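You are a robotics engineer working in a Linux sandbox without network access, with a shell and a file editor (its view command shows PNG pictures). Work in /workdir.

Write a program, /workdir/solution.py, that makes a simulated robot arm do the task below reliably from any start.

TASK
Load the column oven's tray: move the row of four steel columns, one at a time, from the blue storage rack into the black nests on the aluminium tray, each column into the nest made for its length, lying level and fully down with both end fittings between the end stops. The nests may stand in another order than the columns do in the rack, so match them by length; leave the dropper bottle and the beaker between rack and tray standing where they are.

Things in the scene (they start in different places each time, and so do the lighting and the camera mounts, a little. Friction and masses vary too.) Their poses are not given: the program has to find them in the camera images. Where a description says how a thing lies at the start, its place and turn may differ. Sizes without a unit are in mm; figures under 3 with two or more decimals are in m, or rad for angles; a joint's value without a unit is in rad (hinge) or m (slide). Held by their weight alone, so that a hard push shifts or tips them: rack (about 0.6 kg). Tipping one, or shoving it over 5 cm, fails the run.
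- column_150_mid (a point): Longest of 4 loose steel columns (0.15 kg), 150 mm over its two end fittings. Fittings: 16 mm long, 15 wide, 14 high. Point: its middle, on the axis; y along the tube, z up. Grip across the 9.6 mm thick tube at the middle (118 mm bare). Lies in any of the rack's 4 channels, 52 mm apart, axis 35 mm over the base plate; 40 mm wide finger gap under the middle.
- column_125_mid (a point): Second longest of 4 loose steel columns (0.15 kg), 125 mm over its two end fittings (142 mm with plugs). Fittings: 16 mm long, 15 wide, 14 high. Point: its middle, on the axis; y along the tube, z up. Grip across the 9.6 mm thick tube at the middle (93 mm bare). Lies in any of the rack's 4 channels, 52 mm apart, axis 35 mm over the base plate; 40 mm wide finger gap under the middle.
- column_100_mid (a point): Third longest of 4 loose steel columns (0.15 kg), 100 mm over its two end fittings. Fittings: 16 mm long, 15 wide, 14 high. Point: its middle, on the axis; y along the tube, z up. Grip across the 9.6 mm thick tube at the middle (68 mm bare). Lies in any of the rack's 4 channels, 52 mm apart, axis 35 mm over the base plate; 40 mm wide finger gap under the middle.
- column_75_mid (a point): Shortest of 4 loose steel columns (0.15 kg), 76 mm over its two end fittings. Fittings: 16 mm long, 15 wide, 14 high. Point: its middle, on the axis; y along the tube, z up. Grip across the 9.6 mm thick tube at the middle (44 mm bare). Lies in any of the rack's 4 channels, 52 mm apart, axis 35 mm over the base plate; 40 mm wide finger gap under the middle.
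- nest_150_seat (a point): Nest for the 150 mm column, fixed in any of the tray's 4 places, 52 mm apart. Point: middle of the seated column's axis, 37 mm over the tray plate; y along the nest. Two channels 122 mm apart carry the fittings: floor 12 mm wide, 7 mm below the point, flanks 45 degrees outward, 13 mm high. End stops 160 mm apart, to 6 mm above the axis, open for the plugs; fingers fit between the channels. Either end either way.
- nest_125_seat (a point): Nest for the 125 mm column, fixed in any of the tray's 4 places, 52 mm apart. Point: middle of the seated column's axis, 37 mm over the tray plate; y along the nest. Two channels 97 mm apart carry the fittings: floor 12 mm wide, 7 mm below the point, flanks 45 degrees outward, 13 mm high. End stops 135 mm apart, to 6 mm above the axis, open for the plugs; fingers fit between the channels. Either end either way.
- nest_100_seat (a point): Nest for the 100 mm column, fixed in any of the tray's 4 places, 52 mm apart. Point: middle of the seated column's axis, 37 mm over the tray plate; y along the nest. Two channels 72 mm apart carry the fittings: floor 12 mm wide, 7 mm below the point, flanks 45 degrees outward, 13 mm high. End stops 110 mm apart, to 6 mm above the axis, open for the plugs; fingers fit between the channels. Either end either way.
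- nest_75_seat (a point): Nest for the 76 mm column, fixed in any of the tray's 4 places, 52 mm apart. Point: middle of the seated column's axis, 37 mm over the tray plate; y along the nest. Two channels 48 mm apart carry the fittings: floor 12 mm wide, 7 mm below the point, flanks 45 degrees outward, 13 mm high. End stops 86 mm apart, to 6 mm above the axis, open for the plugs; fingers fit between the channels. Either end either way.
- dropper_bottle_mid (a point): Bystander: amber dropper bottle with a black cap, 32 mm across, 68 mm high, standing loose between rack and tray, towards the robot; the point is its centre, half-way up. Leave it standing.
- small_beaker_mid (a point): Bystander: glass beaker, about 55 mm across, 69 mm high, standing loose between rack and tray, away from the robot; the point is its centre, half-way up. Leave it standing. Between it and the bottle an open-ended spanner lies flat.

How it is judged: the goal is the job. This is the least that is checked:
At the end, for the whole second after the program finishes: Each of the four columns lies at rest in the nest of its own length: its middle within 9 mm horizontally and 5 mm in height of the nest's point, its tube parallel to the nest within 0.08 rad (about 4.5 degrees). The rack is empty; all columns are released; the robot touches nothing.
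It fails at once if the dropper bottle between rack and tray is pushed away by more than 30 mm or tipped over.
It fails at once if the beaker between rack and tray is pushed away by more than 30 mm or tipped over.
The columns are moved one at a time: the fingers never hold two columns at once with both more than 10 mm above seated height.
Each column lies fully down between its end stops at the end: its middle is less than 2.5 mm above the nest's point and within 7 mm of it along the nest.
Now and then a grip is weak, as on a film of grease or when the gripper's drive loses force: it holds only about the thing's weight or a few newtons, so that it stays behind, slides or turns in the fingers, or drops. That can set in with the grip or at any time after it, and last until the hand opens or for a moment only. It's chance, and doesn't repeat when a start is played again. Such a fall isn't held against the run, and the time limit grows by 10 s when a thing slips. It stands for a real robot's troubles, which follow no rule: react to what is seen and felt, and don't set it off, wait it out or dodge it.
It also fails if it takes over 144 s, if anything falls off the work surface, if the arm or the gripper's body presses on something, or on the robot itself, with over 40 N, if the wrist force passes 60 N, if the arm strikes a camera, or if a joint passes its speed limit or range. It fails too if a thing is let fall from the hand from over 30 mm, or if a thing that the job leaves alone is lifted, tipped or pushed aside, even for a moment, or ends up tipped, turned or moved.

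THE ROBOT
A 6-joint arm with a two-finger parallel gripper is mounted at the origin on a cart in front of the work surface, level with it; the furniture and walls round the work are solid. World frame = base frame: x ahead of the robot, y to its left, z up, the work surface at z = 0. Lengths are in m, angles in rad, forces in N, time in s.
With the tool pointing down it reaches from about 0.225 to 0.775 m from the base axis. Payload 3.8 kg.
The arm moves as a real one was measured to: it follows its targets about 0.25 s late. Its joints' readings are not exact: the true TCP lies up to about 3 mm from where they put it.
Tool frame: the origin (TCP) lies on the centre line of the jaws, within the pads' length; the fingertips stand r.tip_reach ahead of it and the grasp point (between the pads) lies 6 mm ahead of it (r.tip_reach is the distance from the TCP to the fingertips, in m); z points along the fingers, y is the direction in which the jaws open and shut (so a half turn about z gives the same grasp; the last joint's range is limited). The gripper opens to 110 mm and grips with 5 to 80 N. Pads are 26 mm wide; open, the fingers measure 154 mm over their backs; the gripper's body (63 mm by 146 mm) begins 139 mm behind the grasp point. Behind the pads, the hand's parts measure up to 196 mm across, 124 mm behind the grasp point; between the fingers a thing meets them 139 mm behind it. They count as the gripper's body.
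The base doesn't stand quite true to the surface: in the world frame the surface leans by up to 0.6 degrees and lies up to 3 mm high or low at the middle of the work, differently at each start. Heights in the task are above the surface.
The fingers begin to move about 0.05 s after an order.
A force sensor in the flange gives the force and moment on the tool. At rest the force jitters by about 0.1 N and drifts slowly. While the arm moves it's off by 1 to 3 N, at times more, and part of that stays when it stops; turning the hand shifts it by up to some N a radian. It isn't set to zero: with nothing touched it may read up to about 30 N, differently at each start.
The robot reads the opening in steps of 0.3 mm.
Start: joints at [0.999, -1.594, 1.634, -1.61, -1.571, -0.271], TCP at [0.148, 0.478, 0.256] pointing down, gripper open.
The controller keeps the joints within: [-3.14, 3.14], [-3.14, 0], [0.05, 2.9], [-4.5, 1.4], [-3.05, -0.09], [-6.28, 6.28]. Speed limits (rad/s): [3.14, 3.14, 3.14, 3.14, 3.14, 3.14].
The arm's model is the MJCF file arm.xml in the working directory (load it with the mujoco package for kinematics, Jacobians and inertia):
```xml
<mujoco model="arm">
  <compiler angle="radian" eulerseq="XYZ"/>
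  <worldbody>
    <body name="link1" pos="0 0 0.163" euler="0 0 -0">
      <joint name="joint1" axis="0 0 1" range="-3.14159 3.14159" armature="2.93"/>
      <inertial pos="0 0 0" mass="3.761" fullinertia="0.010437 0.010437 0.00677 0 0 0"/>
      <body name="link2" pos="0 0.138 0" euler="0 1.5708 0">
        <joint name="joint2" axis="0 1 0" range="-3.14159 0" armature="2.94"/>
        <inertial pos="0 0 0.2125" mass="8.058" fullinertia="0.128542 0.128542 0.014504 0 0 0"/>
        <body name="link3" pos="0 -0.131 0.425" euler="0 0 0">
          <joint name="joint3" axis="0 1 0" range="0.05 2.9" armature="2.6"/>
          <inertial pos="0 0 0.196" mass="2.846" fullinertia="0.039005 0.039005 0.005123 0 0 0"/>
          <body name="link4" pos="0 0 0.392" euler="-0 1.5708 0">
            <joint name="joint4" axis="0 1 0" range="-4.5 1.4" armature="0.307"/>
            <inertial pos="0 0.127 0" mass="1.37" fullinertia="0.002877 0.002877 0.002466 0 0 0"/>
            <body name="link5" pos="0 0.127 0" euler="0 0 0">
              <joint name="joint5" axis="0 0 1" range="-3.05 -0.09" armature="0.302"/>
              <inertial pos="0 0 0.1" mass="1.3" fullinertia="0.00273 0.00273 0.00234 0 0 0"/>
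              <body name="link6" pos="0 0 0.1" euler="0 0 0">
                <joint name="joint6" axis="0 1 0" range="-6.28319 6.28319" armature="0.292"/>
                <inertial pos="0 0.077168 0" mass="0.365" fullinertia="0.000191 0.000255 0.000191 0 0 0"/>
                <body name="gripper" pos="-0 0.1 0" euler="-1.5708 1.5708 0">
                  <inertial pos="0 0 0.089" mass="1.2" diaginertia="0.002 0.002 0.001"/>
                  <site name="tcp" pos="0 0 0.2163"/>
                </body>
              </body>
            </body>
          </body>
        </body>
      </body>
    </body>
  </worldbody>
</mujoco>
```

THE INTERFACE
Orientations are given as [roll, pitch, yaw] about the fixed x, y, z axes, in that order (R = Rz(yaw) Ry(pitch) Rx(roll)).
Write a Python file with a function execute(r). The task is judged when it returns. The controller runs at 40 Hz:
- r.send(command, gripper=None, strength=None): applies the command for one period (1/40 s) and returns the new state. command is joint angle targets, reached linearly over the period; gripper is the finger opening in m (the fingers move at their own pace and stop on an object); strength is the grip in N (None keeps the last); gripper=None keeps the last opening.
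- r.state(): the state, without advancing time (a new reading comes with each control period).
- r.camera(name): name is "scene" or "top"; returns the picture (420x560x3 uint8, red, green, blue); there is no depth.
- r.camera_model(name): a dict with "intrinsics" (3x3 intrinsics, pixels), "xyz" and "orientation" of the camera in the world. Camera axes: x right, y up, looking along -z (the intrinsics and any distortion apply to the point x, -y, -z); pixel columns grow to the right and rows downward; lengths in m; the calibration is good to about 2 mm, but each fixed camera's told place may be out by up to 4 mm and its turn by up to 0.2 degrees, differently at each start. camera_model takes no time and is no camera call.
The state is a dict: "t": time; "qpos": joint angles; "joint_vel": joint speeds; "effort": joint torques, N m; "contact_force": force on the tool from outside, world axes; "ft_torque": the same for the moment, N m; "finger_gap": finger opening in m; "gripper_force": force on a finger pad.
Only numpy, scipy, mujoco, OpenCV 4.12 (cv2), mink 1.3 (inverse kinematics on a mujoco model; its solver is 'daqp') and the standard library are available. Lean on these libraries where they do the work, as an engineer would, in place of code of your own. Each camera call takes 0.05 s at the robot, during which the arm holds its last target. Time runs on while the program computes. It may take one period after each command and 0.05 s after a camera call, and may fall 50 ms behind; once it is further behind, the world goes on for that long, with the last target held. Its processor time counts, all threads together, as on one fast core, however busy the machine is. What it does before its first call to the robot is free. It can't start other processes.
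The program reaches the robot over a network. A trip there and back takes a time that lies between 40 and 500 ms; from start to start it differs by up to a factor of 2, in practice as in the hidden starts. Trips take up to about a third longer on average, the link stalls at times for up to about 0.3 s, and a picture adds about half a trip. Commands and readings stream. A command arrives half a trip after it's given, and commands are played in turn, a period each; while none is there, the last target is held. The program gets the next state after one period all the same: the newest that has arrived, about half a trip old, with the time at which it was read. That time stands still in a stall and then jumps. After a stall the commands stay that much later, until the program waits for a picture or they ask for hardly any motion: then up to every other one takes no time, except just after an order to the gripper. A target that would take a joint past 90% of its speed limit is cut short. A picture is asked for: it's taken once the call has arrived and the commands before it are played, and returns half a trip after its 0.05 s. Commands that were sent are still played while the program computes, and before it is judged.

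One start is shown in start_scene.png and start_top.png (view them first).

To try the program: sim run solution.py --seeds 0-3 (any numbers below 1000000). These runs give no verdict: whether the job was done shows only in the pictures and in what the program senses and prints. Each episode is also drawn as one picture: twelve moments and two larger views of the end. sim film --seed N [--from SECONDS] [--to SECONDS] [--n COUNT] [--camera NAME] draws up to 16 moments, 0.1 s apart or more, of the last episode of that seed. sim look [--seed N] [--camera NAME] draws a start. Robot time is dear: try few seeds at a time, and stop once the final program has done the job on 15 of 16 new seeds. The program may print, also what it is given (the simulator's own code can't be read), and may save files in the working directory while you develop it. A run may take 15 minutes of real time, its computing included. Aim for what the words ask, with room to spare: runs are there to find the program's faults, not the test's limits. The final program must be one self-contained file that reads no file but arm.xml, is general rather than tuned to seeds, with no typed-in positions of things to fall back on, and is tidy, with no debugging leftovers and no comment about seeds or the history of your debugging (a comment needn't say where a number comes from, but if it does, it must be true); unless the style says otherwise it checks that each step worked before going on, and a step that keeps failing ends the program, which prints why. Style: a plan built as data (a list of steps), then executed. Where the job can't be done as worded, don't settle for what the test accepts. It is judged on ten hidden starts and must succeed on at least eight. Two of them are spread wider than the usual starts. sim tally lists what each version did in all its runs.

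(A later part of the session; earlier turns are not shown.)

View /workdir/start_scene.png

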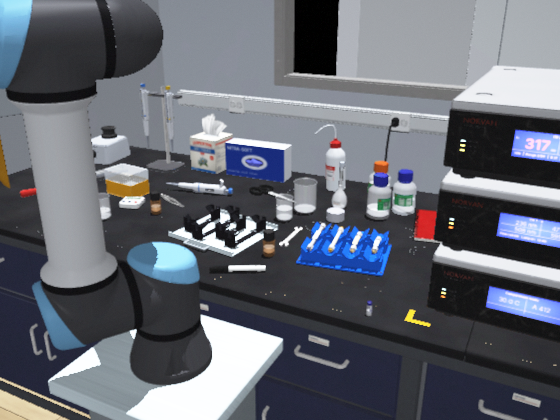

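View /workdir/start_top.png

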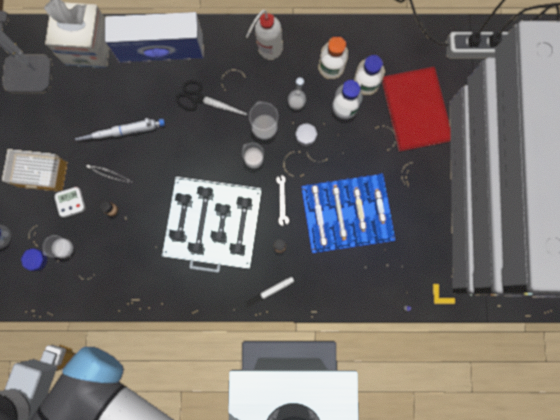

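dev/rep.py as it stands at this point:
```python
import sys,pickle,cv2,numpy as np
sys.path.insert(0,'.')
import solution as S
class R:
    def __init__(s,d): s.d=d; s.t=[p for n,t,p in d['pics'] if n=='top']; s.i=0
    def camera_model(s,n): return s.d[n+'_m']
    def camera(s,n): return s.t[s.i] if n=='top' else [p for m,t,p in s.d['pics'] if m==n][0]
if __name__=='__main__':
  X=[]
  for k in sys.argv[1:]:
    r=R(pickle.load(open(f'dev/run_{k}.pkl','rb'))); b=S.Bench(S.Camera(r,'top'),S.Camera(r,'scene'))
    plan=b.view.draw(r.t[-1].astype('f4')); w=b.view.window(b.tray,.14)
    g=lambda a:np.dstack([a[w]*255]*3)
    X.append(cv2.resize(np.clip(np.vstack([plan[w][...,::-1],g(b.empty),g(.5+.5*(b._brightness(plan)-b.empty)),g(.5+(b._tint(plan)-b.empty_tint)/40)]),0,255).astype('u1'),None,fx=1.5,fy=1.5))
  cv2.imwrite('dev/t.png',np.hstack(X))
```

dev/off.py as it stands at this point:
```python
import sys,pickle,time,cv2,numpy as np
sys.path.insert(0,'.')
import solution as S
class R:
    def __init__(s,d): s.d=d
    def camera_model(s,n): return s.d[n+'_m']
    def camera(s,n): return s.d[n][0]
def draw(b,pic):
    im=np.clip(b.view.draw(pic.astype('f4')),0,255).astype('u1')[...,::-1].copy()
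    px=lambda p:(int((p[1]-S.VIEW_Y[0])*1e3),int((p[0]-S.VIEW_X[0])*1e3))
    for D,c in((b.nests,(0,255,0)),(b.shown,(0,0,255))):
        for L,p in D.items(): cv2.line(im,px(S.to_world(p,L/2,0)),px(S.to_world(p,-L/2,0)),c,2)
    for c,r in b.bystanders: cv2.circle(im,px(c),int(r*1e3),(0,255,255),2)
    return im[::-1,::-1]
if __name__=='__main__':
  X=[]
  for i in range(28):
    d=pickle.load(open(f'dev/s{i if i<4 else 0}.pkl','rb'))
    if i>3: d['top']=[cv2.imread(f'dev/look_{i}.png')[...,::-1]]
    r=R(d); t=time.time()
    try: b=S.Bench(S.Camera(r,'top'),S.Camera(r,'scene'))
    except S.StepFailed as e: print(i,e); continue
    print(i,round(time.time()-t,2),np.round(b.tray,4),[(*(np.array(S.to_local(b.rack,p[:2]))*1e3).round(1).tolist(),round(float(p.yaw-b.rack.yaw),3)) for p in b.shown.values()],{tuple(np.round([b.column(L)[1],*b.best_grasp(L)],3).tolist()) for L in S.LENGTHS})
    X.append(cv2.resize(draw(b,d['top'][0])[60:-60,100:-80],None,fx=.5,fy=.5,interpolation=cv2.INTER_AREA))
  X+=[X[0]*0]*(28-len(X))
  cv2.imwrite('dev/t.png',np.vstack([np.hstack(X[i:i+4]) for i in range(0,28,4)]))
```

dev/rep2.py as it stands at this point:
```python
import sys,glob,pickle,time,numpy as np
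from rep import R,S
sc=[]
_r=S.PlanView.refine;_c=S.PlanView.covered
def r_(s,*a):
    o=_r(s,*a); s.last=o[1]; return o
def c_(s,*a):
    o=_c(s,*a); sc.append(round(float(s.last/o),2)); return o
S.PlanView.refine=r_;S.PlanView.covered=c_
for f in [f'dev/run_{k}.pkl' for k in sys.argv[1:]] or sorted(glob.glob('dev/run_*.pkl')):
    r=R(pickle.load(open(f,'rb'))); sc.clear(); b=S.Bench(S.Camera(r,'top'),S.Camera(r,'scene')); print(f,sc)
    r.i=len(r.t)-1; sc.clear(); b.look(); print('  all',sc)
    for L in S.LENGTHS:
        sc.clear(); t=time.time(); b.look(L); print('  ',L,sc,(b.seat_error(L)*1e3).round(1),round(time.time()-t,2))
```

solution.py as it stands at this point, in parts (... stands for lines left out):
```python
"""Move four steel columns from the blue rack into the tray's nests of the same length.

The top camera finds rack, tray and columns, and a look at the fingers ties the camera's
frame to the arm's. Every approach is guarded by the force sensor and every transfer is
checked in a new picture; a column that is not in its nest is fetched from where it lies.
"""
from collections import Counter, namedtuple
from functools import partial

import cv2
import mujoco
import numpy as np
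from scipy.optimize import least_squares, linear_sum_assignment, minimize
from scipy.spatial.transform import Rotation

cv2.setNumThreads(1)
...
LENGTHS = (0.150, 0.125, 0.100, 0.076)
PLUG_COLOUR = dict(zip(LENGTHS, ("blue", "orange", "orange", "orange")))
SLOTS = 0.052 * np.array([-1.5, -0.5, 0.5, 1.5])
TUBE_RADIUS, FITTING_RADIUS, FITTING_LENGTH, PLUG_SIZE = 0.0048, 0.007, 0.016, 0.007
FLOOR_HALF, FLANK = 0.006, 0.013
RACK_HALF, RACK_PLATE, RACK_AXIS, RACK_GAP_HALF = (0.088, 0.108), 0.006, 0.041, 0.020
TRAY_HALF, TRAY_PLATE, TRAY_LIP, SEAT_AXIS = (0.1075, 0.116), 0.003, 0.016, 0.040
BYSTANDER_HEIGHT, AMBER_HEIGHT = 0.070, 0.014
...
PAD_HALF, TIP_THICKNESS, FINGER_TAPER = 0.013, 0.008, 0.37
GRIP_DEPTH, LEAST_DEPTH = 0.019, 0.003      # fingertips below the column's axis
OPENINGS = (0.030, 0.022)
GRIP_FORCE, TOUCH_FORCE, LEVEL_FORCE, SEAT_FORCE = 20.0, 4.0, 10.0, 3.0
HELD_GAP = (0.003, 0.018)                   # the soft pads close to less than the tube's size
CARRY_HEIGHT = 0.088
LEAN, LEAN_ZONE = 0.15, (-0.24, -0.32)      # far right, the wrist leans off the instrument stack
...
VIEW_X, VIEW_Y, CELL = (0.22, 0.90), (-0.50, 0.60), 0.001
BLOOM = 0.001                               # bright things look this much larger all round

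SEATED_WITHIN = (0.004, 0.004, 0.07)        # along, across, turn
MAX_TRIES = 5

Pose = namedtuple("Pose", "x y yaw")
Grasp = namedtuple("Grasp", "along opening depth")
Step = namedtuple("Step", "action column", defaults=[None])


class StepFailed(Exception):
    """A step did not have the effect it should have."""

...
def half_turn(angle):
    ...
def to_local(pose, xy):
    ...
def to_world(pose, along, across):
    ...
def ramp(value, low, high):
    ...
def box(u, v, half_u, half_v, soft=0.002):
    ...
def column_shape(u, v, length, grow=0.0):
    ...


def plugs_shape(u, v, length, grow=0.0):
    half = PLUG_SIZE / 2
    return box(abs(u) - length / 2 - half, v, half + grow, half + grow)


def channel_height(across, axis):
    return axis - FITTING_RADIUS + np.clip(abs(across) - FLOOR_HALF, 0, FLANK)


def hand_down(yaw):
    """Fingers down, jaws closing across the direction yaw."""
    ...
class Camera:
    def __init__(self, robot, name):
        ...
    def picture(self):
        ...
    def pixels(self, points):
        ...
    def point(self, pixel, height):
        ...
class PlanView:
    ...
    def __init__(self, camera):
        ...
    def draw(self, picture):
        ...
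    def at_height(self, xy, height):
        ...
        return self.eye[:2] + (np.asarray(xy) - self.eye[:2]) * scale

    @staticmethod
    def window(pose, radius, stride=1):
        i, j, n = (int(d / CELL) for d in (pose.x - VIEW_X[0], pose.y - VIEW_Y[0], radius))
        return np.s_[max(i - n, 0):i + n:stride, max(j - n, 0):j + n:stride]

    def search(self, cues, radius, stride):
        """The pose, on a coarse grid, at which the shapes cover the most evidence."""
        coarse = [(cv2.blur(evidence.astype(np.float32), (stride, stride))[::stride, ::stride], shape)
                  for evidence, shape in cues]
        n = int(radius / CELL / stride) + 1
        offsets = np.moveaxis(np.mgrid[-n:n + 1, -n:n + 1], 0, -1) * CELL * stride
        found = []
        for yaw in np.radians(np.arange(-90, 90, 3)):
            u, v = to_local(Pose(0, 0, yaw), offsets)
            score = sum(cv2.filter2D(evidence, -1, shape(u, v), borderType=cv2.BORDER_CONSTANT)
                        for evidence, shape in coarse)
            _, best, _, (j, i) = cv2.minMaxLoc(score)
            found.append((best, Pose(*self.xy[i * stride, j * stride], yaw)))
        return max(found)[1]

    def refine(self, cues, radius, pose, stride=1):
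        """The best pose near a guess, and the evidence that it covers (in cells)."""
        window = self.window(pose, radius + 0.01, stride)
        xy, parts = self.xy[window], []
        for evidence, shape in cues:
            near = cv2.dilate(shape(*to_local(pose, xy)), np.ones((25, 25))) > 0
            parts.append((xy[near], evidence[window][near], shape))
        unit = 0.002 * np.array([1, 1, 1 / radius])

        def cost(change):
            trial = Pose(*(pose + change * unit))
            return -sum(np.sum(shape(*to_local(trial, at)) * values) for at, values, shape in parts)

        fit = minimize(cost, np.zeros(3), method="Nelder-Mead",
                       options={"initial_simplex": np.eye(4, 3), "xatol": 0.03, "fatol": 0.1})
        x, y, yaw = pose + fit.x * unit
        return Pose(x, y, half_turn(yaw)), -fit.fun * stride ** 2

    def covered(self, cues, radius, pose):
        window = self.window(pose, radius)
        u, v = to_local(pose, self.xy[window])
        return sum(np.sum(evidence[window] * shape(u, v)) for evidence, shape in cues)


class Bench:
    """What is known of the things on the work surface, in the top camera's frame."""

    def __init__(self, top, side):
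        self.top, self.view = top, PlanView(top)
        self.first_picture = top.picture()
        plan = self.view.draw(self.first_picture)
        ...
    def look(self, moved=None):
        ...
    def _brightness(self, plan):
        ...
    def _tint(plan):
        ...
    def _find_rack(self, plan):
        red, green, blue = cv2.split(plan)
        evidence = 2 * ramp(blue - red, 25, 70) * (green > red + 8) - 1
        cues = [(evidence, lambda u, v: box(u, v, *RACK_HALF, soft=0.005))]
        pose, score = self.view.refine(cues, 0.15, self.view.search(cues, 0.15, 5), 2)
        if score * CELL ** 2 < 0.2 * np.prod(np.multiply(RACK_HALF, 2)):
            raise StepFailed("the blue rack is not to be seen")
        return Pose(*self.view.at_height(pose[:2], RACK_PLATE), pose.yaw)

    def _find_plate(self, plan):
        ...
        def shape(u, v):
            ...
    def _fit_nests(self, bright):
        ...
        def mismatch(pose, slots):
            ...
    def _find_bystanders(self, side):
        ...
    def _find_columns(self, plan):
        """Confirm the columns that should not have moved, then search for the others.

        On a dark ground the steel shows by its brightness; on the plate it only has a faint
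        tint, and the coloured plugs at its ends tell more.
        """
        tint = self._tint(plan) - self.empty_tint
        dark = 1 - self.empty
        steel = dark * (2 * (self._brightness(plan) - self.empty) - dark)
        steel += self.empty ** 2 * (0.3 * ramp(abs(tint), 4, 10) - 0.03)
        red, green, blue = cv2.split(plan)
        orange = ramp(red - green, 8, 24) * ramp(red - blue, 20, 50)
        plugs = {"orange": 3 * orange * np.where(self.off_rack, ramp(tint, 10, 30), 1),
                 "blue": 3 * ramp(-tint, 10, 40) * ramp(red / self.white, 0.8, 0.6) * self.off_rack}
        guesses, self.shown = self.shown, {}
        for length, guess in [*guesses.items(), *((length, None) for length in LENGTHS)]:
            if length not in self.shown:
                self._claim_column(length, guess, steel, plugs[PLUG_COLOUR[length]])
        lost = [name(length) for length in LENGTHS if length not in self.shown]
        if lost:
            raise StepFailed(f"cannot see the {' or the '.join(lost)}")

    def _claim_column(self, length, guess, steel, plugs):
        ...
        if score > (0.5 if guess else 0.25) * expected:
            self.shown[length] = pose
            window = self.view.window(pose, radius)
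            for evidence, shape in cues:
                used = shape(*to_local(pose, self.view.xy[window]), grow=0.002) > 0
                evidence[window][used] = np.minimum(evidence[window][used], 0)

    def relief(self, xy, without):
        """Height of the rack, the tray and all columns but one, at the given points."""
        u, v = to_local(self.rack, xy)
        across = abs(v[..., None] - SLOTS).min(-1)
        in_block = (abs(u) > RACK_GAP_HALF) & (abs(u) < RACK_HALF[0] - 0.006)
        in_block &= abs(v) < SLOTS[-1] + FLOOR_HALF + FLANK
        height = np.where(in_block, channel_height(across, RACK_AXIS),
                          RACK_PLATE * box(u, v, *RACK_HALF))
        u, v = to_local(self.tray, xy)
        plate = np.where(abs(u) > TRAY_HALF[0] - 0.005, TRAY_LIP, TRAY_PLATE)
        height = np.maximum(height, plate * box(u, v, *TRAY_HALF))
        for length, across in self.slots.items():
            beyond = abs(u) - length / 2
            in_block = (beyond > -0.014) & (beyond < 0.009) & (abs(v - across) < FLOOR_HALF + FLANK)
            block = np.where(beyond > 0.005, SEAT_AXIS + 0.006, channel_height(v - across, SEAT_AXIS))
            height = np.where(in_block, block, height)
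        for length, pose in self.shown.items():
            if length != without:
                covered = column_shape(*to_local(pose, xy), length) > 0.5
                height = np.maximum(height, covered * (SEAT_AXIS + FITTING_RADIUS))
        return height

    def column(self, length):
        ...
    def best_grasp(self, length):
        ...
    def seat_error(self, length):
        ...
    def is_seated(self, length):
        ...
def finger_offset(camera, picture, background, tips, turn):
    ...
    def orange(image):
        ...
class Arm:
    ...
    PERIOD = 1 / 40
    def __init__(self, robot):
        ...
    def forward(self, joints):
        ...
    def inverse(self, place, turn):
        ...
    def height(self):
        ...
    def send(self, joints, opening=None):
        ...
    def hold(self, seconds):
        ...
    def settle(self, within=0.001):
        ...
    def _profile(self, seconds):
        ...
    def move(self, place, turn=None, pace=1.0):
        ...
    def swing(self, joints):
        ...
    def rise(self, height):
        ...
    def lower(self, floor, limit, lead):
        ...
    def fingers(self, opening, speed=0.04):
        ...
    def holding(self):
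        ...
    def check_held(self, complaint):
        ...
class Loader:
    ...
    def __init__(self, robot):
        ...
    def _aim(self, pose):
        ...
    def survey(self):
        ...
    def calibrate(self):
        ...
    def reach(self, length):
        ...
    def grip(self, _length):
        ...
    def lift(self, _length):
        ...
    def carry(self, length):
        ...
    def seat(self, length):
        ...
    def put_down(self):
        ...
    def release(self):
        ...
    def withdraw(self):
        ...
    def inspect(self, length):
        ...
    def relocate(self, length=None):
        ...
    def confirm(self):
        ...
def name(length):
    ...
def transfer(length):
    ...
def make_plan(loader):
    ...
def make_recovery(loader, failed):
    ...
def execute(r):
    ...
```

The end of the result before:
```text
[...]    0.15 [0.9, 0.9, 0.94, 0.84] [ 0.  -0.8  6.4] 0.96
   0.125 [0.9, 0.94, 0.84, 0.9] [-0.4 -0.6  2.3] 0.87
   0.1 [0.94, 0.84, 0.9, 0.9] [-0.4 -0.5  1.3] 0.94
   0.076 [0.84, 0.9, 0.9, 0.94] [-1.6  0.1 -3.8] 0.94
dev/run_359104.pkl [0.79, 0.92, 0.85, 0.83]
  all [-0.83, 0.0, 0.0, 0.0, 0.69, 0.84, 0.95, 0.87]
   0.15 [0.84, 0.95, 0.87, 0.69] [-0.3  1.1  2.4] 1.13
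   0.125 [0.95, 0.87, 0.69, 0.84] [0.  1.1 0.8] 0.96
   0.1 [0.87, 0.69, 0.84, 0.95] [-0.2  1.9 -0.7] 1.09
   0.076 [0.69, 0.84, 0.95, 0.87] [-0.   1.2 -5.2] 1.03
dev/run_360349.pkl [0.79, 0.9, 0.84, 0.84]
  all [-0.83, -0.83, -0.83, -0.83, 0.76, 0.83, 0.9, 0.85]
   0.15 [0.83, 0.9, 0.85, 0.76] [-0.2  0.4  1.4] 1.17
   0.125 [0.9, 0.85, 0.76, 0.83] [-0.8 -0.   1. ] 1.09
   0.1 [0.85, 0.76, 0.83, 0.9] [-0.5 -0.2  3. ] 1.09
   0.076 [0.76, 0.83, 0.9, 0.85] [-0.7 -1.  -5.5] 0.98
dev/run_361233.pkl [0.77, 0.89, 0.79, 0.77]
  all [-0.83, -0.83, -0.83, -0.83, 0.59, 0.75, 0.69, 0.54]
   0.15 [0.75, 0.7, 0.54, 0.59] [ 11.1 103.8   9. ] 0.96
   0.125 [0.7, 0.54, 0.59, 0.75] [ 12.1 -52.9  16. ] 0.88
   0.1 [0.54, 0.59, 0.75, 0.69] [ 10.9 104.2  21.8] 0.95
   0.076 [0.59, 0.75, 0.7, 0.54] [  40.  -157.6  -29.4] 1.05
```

```bash
cd /workdir; cat > dev/x.py <<'E'
import pickle,cv2,numpy as np
from rep import R,S
from off import draw
r=R(pickle.load(open('dev/run_361233.pkl','rb'))); b=S.Bench(S.Camera(r,'top'),S.Camera(r,'scene')); print(b.tray,b.slots,b.white,len(r.t))
r.i=len(r.t)-1; b.look(); print(b.shown)
cv2.imwrite('dev/t.png',np.vstack([draw(b,r.t[-1]),np.dstack([b.empty[::-1,::-1]*255]*3).astype('u1')]))
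E
python3 dev/x.py
```

View /workdir/dev/t.png

```text
Pose(x=np.float64(0.5653789203065824), y=np.float64(-0.1594043775700373), yaw=np.float64(-0.21595771217376813)) {0.15: np.float64(-0.078), 0.125: np.float64(0.026), 0.1: np.float64(-0.026), 0.076: np.float64(0.078)} 239.41748 7
{0.15: Pose(x=np.float64(0.5817654048719181), y=np.float64(-0.1366213474185298), yaw=np.float64(-0.20700311113944458)), 0.125: Pose(x=np.float64(0.5714600299748059), y=np.float64(-0.18823436926978165), yaw=np.float64(-0.19992300441135025)), 0.1: Pose(x=np.float64(0.5927905024375648), y=np.float64(-0.08537274079077876), yaw=np.float64(-0.19411868158637025)), 0.076: Pose(x=np.float64(0.5874334104450398), y=np.float64(-0.24574960318081132), yaw=np.float64(-0.24532594777854833))}
```

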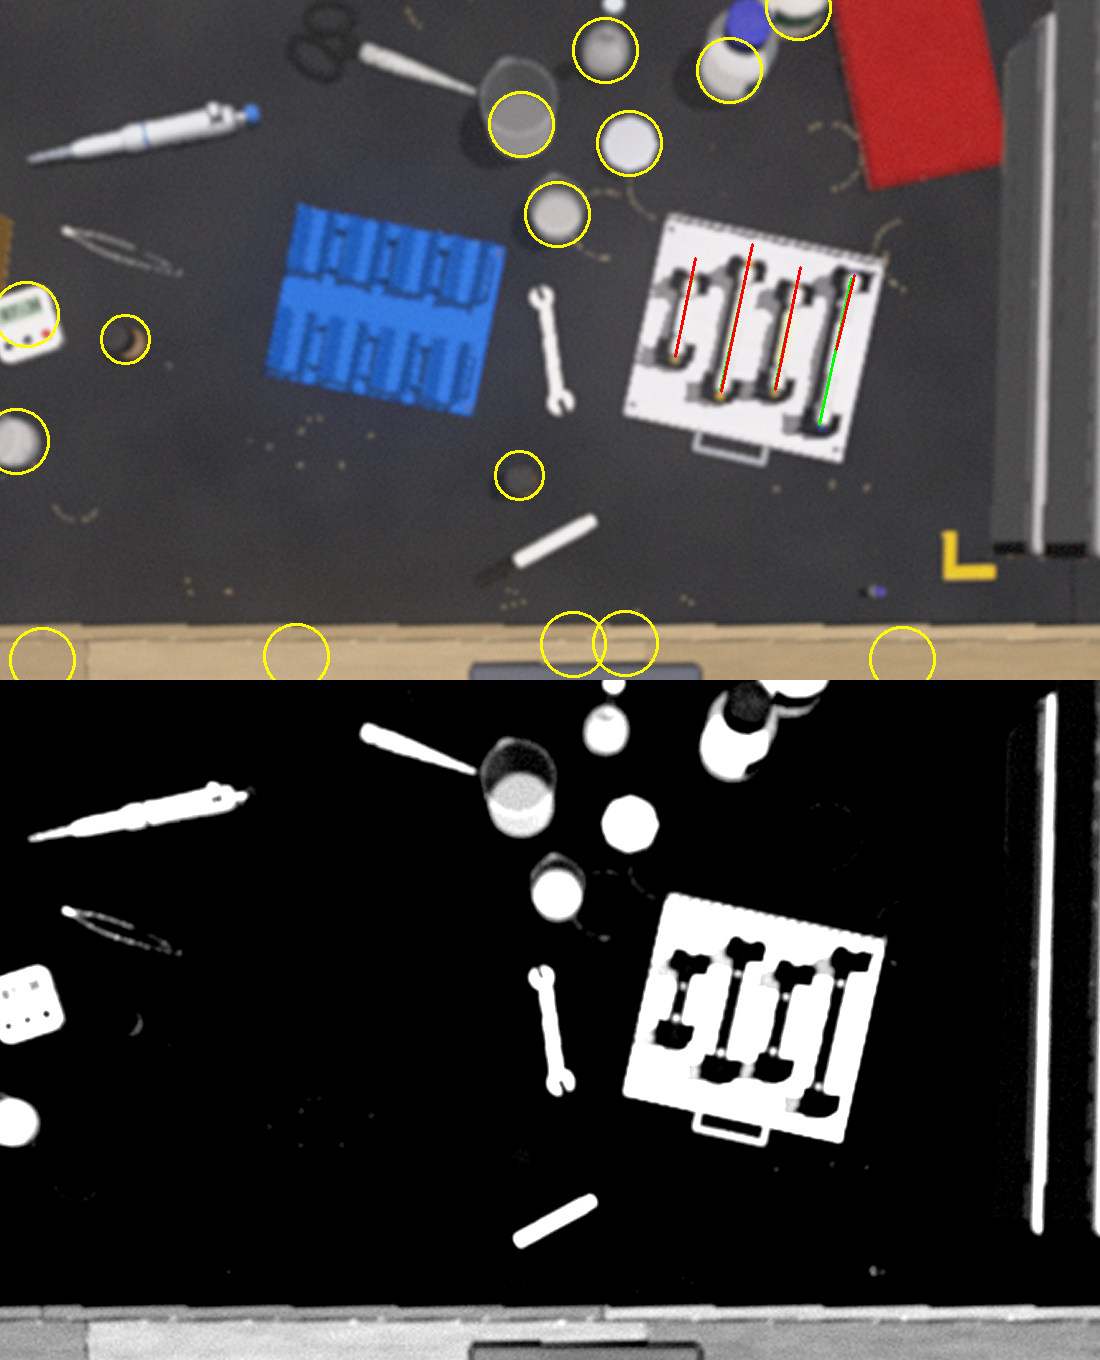

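```bash
cd /workdir; python3 - <<'E'
s=open('solution.py').read()
def rep(a,b):
    global s
    assert s.count(a)==1,a
    s=s.replace(a,b)
def between(a,b,new):
    global s
    i=s.index(a); j=s.index(b,i); s=s[:i]+new+s[j:]
rep("from functools import partial\n","from functools import partial\nfrom itertools import combinations, product\n")
rep('Grasp = namedtuple','Sighting = namedtuple("Sighting", "length pose score match")\nGrasp = namedtuple')
between("    def search(","    def refine",'''    def search(self, cues, radius, stride, count=1):
        """The distinct poses, on a coarse grid, at which the shapes cover the most evidence."""
        coarse = [(cv2.blur(np.float32(evidence), (stride, stride))[::stride, ::stride], shape)
                  for evidence, shape in cues]
        n = int(radius / CELL / stride) + 1
        offsets = np.moveaxis(np.mgrid[-n:n + 1, -n:n + 1], 0, -1) * CELL * stride
        yaws, scores = np.radians(np.arange(-90, 90, 3)), []
        for yaw in yaws:
            u, v = np.float32(to_local(Pose(0, 0, yaw), offsets))
            scores.append(sum(cv2.filter2D(evidence, -1, shape(u, v), borderType=cv2.BORDER_CONSTANT)
                              for evidence, shape in coarse))
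        scores, xy, found = np.array(scores), self.xy[::stride, ::stride], []
        best = scores.max(0)
        for _ in range(count):
            i, j = np.unravel_index(best.argmax(), best.shape)
            found.append(Pose(*xy[i, j], yaws[scores[:, i, j].argmax()]))
            best[box(*to_local(found[-1], xy), max(LENGTHS), 0.015) > 0] = -np.inf
        return found

''')
rep("self.view.search(cues, 0.15, 5), 2","self.view.search(cues, 0.15, 5)[0], 2")
rep("0.175, 5)","0.175, 5)[0]")
between("        guesses, self.shown = self.shown, {}","    def relief",'''        cues = {length: [(steel, partial(column_shape, length=length)),
                         (plugs[PLUG_COLOUR[length]], partial(plugs_shape, length=length))]
                for length in LENGTHS}
        guesses, self.shown = self.shown, {}
        for length, guess in guesses.items():
            sighting = self._fit_column(length, cues[length], guess)
            if sighting.match > 0.5:
                self._claim(sighting, cues[length])
        options = [[self._fit_column(length, cues[length], guess) for guess in
                    self.view.search(cues[length], extent(length), 3, len(LENGTHS) - len(self.shown))]
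                   for length in LENGTHS if length not in self.shown]
        for sighting in max(product(*options), key=joint_score):
            if sighting.match > 0.25:
                self._claim(sighting, cues[sighting.length])
        lost = [name(length) for length in LENGTHS if length not in self.shown]
        if lost:
            raise StepFailed(f"cannot see the {' or the '.join(lost)}")

    def _fit_column(self, length, cues, guess):
        """The best fit near a guess; its match is about 1 for a column in full view."""
        pose, score = self.view.refine(cues, extent(length), guess)
        window = self.view.window(pose, extent(length))
        body = column_shape(*to_local(pose, self.view.xy[window]), length)
        expected = np.sum(body * ((1 - self.empty[window]) ** 2 + 0.2))
        return Sighting(length, pose, score, score / max(expected, 1))

    def _claim(self, sighting, cues):
        """Note where a column shows, and use up its evidence."""
        self.shown[sighting.length] = sighting.pose
        window = self.view.window(sighting.pose, extent(sighting.length))
        for evidence, shape in cues:
            used = shape(*to_local(sighting.pose, self.view.xy[window]), grow=0.002) > 0
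            evidence[window][used] = np.minimum(evidence[window][used], 0)

''')
between("    def covered","class Bench","\n")
rep("def channel_height",'''def extent(length):
    """Radius of a circle that holds a column and its plugs, with a margin."""
    return length / 2 + 2 * PLUG_SIZE


def channel_height''')
rep("class Bench:",'''def joint_score(sightings):
    """The total score of some sightings; of two on the same column, only the better counts."""
    total = sum(sighting.score for sighting in sightings)
    for a, b in combinations(sightings, 2):
        along, across = to_local(a.pose, b.pose[:2])
        if (abs(along) < (a.length + b.length) / 2 and abs(across) < 0.01
                and abs(half_turn(a.pose.yaw - b.pose.yaw)) < 0.2):
            total -= min(a.score, b.score)
    return total


class Bench:''')
open('solution.py','w').write(s)
s=open('dev/rep2.py').read()
between("_r=S.Plan","for f in",'''_c=S.Bench._claim
def c_(s,g,c): sc.append(round(float(g.match),2)); _c(s,g,c)
S.Bench._claim=c_
''')
open('dev/rep2.py','w').write(s)
E
python3 dev/rep2.py | grep -v '^   0.1[02 ]'; python3 dev/off.py | cut -c1-170
cat > dev/odd.py <<'E'

# Development only: the first attempt sets each column down somewhere awkward, to exercise the recovery.
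_carry,_seat=Loader.carry,Loader.seat
_done=set()
def _where(self,L):
    b=self.bench; k=int(self.top.place[0]*1e6)
    mid=(np.array(b.rack[:2])+b.tray[:2])/2
    cases={'bench':Pose(mid[0]-.02,mid[1]+.03,.5),'xrack':Pose(*to_world(b.rack,.03,0),b.rack.yaw+.7),
      'xtray':Pose(*to_world(b.tray,.0,0),half_turn(b.tray.yaw+1.45)),'stop':Pose(*to_world(b.nests[L],.011,0),b.tray.yaw),
      'between':Pose(*to_world(b.tray,.005,0.0),b.tray.yaw+.1),'askew':Pose(*to_world(b.nests[L],.015,.005),b.tray.yaw+.45)}
    c=CASES.get(k,{}).get(L); return c and (c,cases[c])
def carry(self,L):
    w=L not in _done and _where(self,L)
    if not w: return _carry(self,L)
    _done.add(L); xy,turn=self._aim(w[1]); self.arm.move([*xy,CARRY_HEIGHT],turn); self.arm.move([*xy,.012 if w[0]=='bench' else .046])
    if w[0]=='xtray': self.arm.lower(.014,4,.004)
    self.arm.settle(); self.arm.fingers(.022); raise StepFailed('TEST '+w[0])
Loader.carry=carry
CASES={328401:{.15:'bench',.125:'stop'},361233:{.15:'xrack',.1:'askew'},340585:{.15:'xtray',.1:'between'}}
E
cat solution.py dev/odd.py dev/wrap.py > stress.py; sim run stress.py --seeds 21,23,24
```

```text
dev/run_328401.pkl [0.77, 0.87, 0.84, 0.79]
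  all [0.76, 0.92, 1.01, 0.98]
   0.15 [0.92, 1.01, 0.98, 0.76] [ 0.1  0.3 -0.8] 1.11
   0.076 [0.76, 0.92, 1.01, 0.98] [-0.7 -0.9 -3.4] 1.02
dev/run_336773.pkl [0.79, 0.9, 0.79, 0.84]
  all [0.79, 0.9, 0.79, 0.83]
   0.15 [0.9, 0.79, 0.83, 0.79] [ 263.  -406.1  644.1] 1.06
   0.076 [0.79, 0.9, 0.79, 0.83] [ 230.8 -418.2  632.9] 0.97
dev/run_340585.pkl [0.79, 0.9, 0.81, 0.82]
  all [0.81, 0.83, 0.66, 0.84]
   0.15 [0.81, 0.83, 0.84, 0.66] [-1.9  2.1  4.3] 1.09
   0.076 [0.66, 0.84, 0.81, 0.83] [ 254.6 -543.4  386.3] 1.02
dev/run_342743.pkl [0.79, 0.92, 0.81, 0.81]
  all [0.76, 0.99, 0.97, 0.88]
   0.15 [0.99, 0.97, 0.88, 0.76] [1.6 0.6 2. ] 1.08
   0.076 [0.76, 0.99, 0.97, 0.88] [-1.1  0.3  1.7] 1.02
dev/run_347834.pkl [0.78, 0.89, 0.78, 0.78]
  all [0.84, 0.9, 0.9, 0.94]
   0.15 [0.9, 0.9, 0.94, 0.84] [ 0.  -0.8  6.4] 1.08
   0.076 [0.84, 0.9, 0.9, 0.94] [-1.6  0.1 -3.8] 1.05
dev/run_359104.pkl [0.79, 0.92, 0.85, 0.83]
  all [0.69, 0.84, 0.95, 0.87]
   0.15 [0.84, 0.95, 0.87, 0.69] [-0.3  1.1  2.4] 1.2
   0.076 [0.69, 0.84, 0.95, 0.87] [-0.   1.2 -5.2] 0.93
dev/run_360349.pkl [0.79, 0.9, 0.84, 0.84]
  all [0.76, 0.83, 0.9, 0.85]
   0.15 [0.83, 0.9, 0.85, 0.76] [-0.2  0.4  1.4] 0.97
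   0.076 [0.76, 0.83, 0.9, 0.85] [-0.7 -1.  -5.5] 1.04
dev/run_361233.pkl [0.77, 0.89, 0.79, 0.77]
  all [0.64, 0.85, 0.83, 0.78]
   0.15 [0.85, 0.83, 0.78, 0.64] [ 1.  -1.2  1.1] 0.97
   0.076 [0.63, 0.85, 0.83, 0.78] [-0.4 -0.6  6.1] 1.0
0 4.41 [ 0.5309 -0.1557  0.1256] [(0.2, 26.3, -0.0), (0.0, -78.5, 0.001), (-0.1, -26.2, 0.002), (-0.2, 78.4, 0.004)] {(0.041, 0.0, 0.03, 0.019)}
1 4.63 [ 0.4601  0.3056 -0.051 ] [(-0.1, -78.0, 0.001), (0.1, 78.0, -0.0), (-0.1, -26.0, -0.001), (0.1, 26.0, -0.001)] {(0.041, 0.0, 0.03, 0.019)}
2 4.33 [ 0.5431 -0.1458 -0.2517] [(0.1, 26.2, -0.002), (-0.1, -78.5, -0.001), (-0.1, -26.3, -0.001), (0.2, 78.6, -0.001)] {(0.041, 0.0, 0.03, 0.019)}
3 4.69 [ 0.4175  0.3044 -0.1887] [(0.1, -78.0, -0.001), (-0.1, 26.0, -0.001), (0.3, 78.1, -0.006), (-0.3, -26.1, 0.0)] {(0.041, 0.0, 0.03, 0.019)}
4 4.65 [ 0.481  -0.2279 -0.1507] [(0.2, -26.1, 0.0), (-0.2, -78.3, 0.0), (-0.1, 26.1, -0.002), (0.1, 78.3, 0.003)] {(0.041, 0.0, 0.03, 0.019)}
5 3.95 [ 0.4979  0.3022 -0.2358] [(0.1, 76.6, -0.002), (-0.4, -76.6, 0.002), (-0.2, -25.5, 0.001), (0.4, 25.5, -0.005)] {(0.041, 0.0, 0.03, 0.019)}
6 4.73 [ 0.5    -0.2087 -0.1132] [(0.1, 25.8, 0.001), (-0.5, -25.7, 0.001), (0.3, 77.1, 0.004), (0.1, -77.3, 0.0)] {(0.041, 0.0, 0.03, 0.019)}
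7 4.45 [0.5399 0.3182 0.203 ] [(0.5, -26.2, -0.002), (0.2, 26.1, 0.001), (-0.3, -78.5, -0.004), (-0.4, 78.7, 0.002)] {(0.041, 0.0, 0.03, 0.019)}
8 4.4 [ 0.5366 -0.1957 -0.0397] [(0.1, -77.6, 0.001), (0.2, 77.6, 0.002), (-0.3, -25.9, 0.002), (0.1, 25.9, -0.001)] {(0.041, 0.0, 0.03, 0.019)}
9 4.58 [0.6039 0.2545 0.2269] [(0.1, -25.7, 0.0), (0.0, 77.1, 0.0), (-0.2, -77.1, -0.001), (0.1, 25.7, -0.007)] {(0.041, 0.0, 0.03, 0.019)}
10 4.13 [ 0.5578 -0.1309  0.2204] [(0.1, -25.7, 0.002), (-0.1, 25.7, 0.002), (-0.2, -77.0, 0.002), (0.2, 77.0, 0.009)] {(0.041, 0.0, 0.03, 0.019)}
11 4.78 [ 0.5284 -0.1534 -0.2127] [(0.5, -78.3, 0.001), (-0.1, 78.4, -0.002), (-0.3, 26.1, 0.0), (-0.0, -26.1, -0.003)] {(0.041, 0.0, 0.03, 0.019)}
12 4.63 [ 0.5677  0.3136 -0.2397] [(0.2, 76.6, -0.001), (-0.4, -25.6, 0.0), (0.3, 25.5, 0.001), (-0.1, -76.5, 0.0)] {(0.041, 0.0, 0.03, 0.019)}
13 4.55 [ 0.6325  0.2518 -0.2544] [(-0.1, 26.4, -0.003), (0.0, 78.8, -0.003), (0.2, -26.3, -0.001), (-0.1, -78.9, -0.003)] {(0.041, 0.0, 0.03, 0.019)}
14 4.72 [0.5418 0.2624 0.1497] [(-0.1, -78.7, 0.004), (0.2, 26.2, 0.003), (-0.0, 78.6, 0.002), (-0.1, -26.1, 0.006)] {(0.041, 0.0, 0.03, 0.019)}
15 5.05 [ 0.4824 -0.1989 -0.0748] [(-0.1, -26.1, -0.001), (-0.0, -78.3, -0.0), (0.1, 26.1, 0.0), (-0.1, 78.4, -0.001)] {(0.041, 0.0, 0.03, 0.019)}
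16 4.86 [0.5192 0.2755 0.2062] [(-0.1, -77.0, 0.001), (-0.1, 25.7, 0.0), (-0.0, 77.1, -0.003), (0.2, -25.8, -0.001)] {(0.041, 0.0, 0.03, 0.019)}
17 4.78 [ 0.6209 -0.1213  0.0836] [(-0.1, -79.0, 0.001), (-0.1, -26.4, 0.001), (0.1, 26.3, 0.003), (0.0, 79.0, 0.008)] {(0.041, 0.0, 0.03, 0.019)}
18 5.23 [0.5797 0.2625 0.0573] [(0.2, 77.0, -0.005), (-0.2, 25.6, -0.002), (0.0, -25.7, -0.004), (-0.1, -76.9, -0.003)] {(0.041, 0.0, 0.03, 0.019)}
19 4.82 [0.4345 0.3185 0.0445] [(0.2, 25.7, -0.001), (-0.0, -76.8, -0.001), (-0.1, -25.7, 0.001), (-0.0, 76.8, 0.001)] {(0.041, 0.0, 0.03, 0.019)}
20 3.9 [0.582  0.2872 0.2973] [(0.0, 77.4, 0.0), (0.2, -77.2, -0.002), (-0.2, -25.7, 0.001), (-0.0, 25.5, -0.002)] {(0.041, 0.0, 0.03, 0.019)}
21 3.93 [ 0.5518 -0.1318 -0.2372] [(-0.0, -25.7, 0.001), (-0.0, -77.0, 0.0), (0.2, 77.1, 0.0), (-0.2, 25.6, 0.001)] {(0.041, 0.0, 0.03, 0.019)}
22 3.95 [0.4686 0.2512 0.179 ] [(0.3, -76.7, -0.0), (0.1, 76.6, 0.0), (0.1, -25.6, 0.002), (-0.4, 25.6, -0.0)] {(0.041, 0.0, 0.03, 0.019)}
23 3.9 [ 0.5647 -0.2118 -0.1843] [(-0.1, -25.9, -0.002), (0.4, 78.1, -0.002), (-0.5, -78.0, 0.002), (0.3, 25.8, 0.003)] {(0.041, 0.0, 0.03, 0.019)}
24 4.78 [ 0.494   0.3207 -0.2285] [(-0.0, 26.2, -0.003), (0.2, -26.3, -0.002), (-0.2, 78.6, -0.004), (0.1, -78.5, -0.005)] {(0.041, 0.0, 0.03, 0.019)}
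25 5.0 [ 0.4921 -0.1536  0.1473] [(-0.0, -77.6, 0.003), (0.2, 77.8, 0.004), (-0.1, 25.8, 0.005), (-0.0, -26.0, 0.005)] {(0.041, 0.0, 0.03, 0.019)}
26 5.07 [ 0.5889 -0.164  -0.1772] [(0.2, 25.8, -0.0), (0.1, -25.8, -0.002), (-0.0, -77.2, 0.0), (-0.2, 77.1, 0.003)] {(0.041, 0.0, 0.03, 0.019)}
27 4.82 [ 0.5571  0.245  -0.1839] [(0.2, -76.1, 0.0), (0.0, -25.4, -0.0), (-0.2, 25.3, 0.002), (-0.1, 76.2, 0.002)] {(0.041, 0.0, 0.03, 0.019)}
seed 21: ran (119.6 s, 5.76 s of it while the program computed)
  peaks (forces smoothed over 0.04 s; joint_speed as a share of its limit): {'wrist_N': 22.61, 'joint_speed': 0.56}
  printed:
      cal 8.5 [-5.8 -5.5]
    carry 150 mm column failed at 20 s: TEST xrack
      grip t=29.9 z=48.1 gap=6.8 [ 0. 30.  6.] | seat t=37.2 z=39.9
    150 mm column seated: -1.2 mm along, -1.6 mm across, +0.004 rad
      grip t=49.3 z=22.0 gap=6.8 [ 0. 30. 19.] | seat t=57.2 z=22.6
    125 mm column seated: +1.8 mm along, -0.8 mm across, -0.002 rad
    carry 100 mm column failed at 74 s: TEST askew
      grip t=86.4 z=14.0 gap=7.4 [-2. 30. 19.] | seat t=93.7 z=23.2
    100 mm column seated: +2.9 mm along, -2.1 mm across, +0.001 rad
      grip t=105.7 z=22.0 gap=6.8 [ 0. 30. 19.] | seat t=113.5 z=22.9
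    76 mm column seated: -0.3 mm along, -0.5 mm across, +0.008 rad
    All four columns lie in their nests.
    key 361233
seed 23: ran (41.13 s, 2.5 s of it while the program computed)
  peaks (forces smoothed over 0.04 s; joint_speed as a share of its limit): {'wrist_N': 30.86, 'joint_speed': 0.63}
  printed:
      cal 8.9 [-3.4  0.7]
    carry 150 mm column failed at 24 s: the arm does not arrive at its target
    put_down failed at 27 s: the arm does not arrive at its target
    put_down failed at 30 s: the arm does not arrive at its target
    put_down failed at 33 s: the arm does not arrive at its target
    put_down failed at 36 s: the arm does not arrive at its target
    put_down failed at 39 s: the arm does not arrive at its target
    Stopping: 'put_down' failed 5 times.
    key 328401
seed 24: ran (42.42 s, 2.61 s of it while the program computed)
  peaks (forces smoothed over 0.04 s; joint_speed as a share of its limit): {'wrist_N': 13.43, 'joint_speed': 0.6}
  printed:
      cal 8.6 [ 1.7 -6.9]
    carry 150 mm column failed at 25 s: TEST xtray
    put_down failed at 28 s: the arm does not arrive at its target
    put_down failed at 31 s: the arm does not arrive at its target
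    put_down failed at 34 s: the arm does not arrive at its target
    put_down failed at 37 s: the arm does not arrive at its target
    put_down failed at 40 s: the arm does not arrive at its target
    Stopping: 'put_down' failed 5 times.
    key 340585
seed 21 drawn, picture: /workdir/pics/film_17_21.png
seed 23 drawn, picture: /workdir/pics/film_17_23.png
seed 24 drawn, picture: /workdir/pics/film_17_24.png
3 run
```

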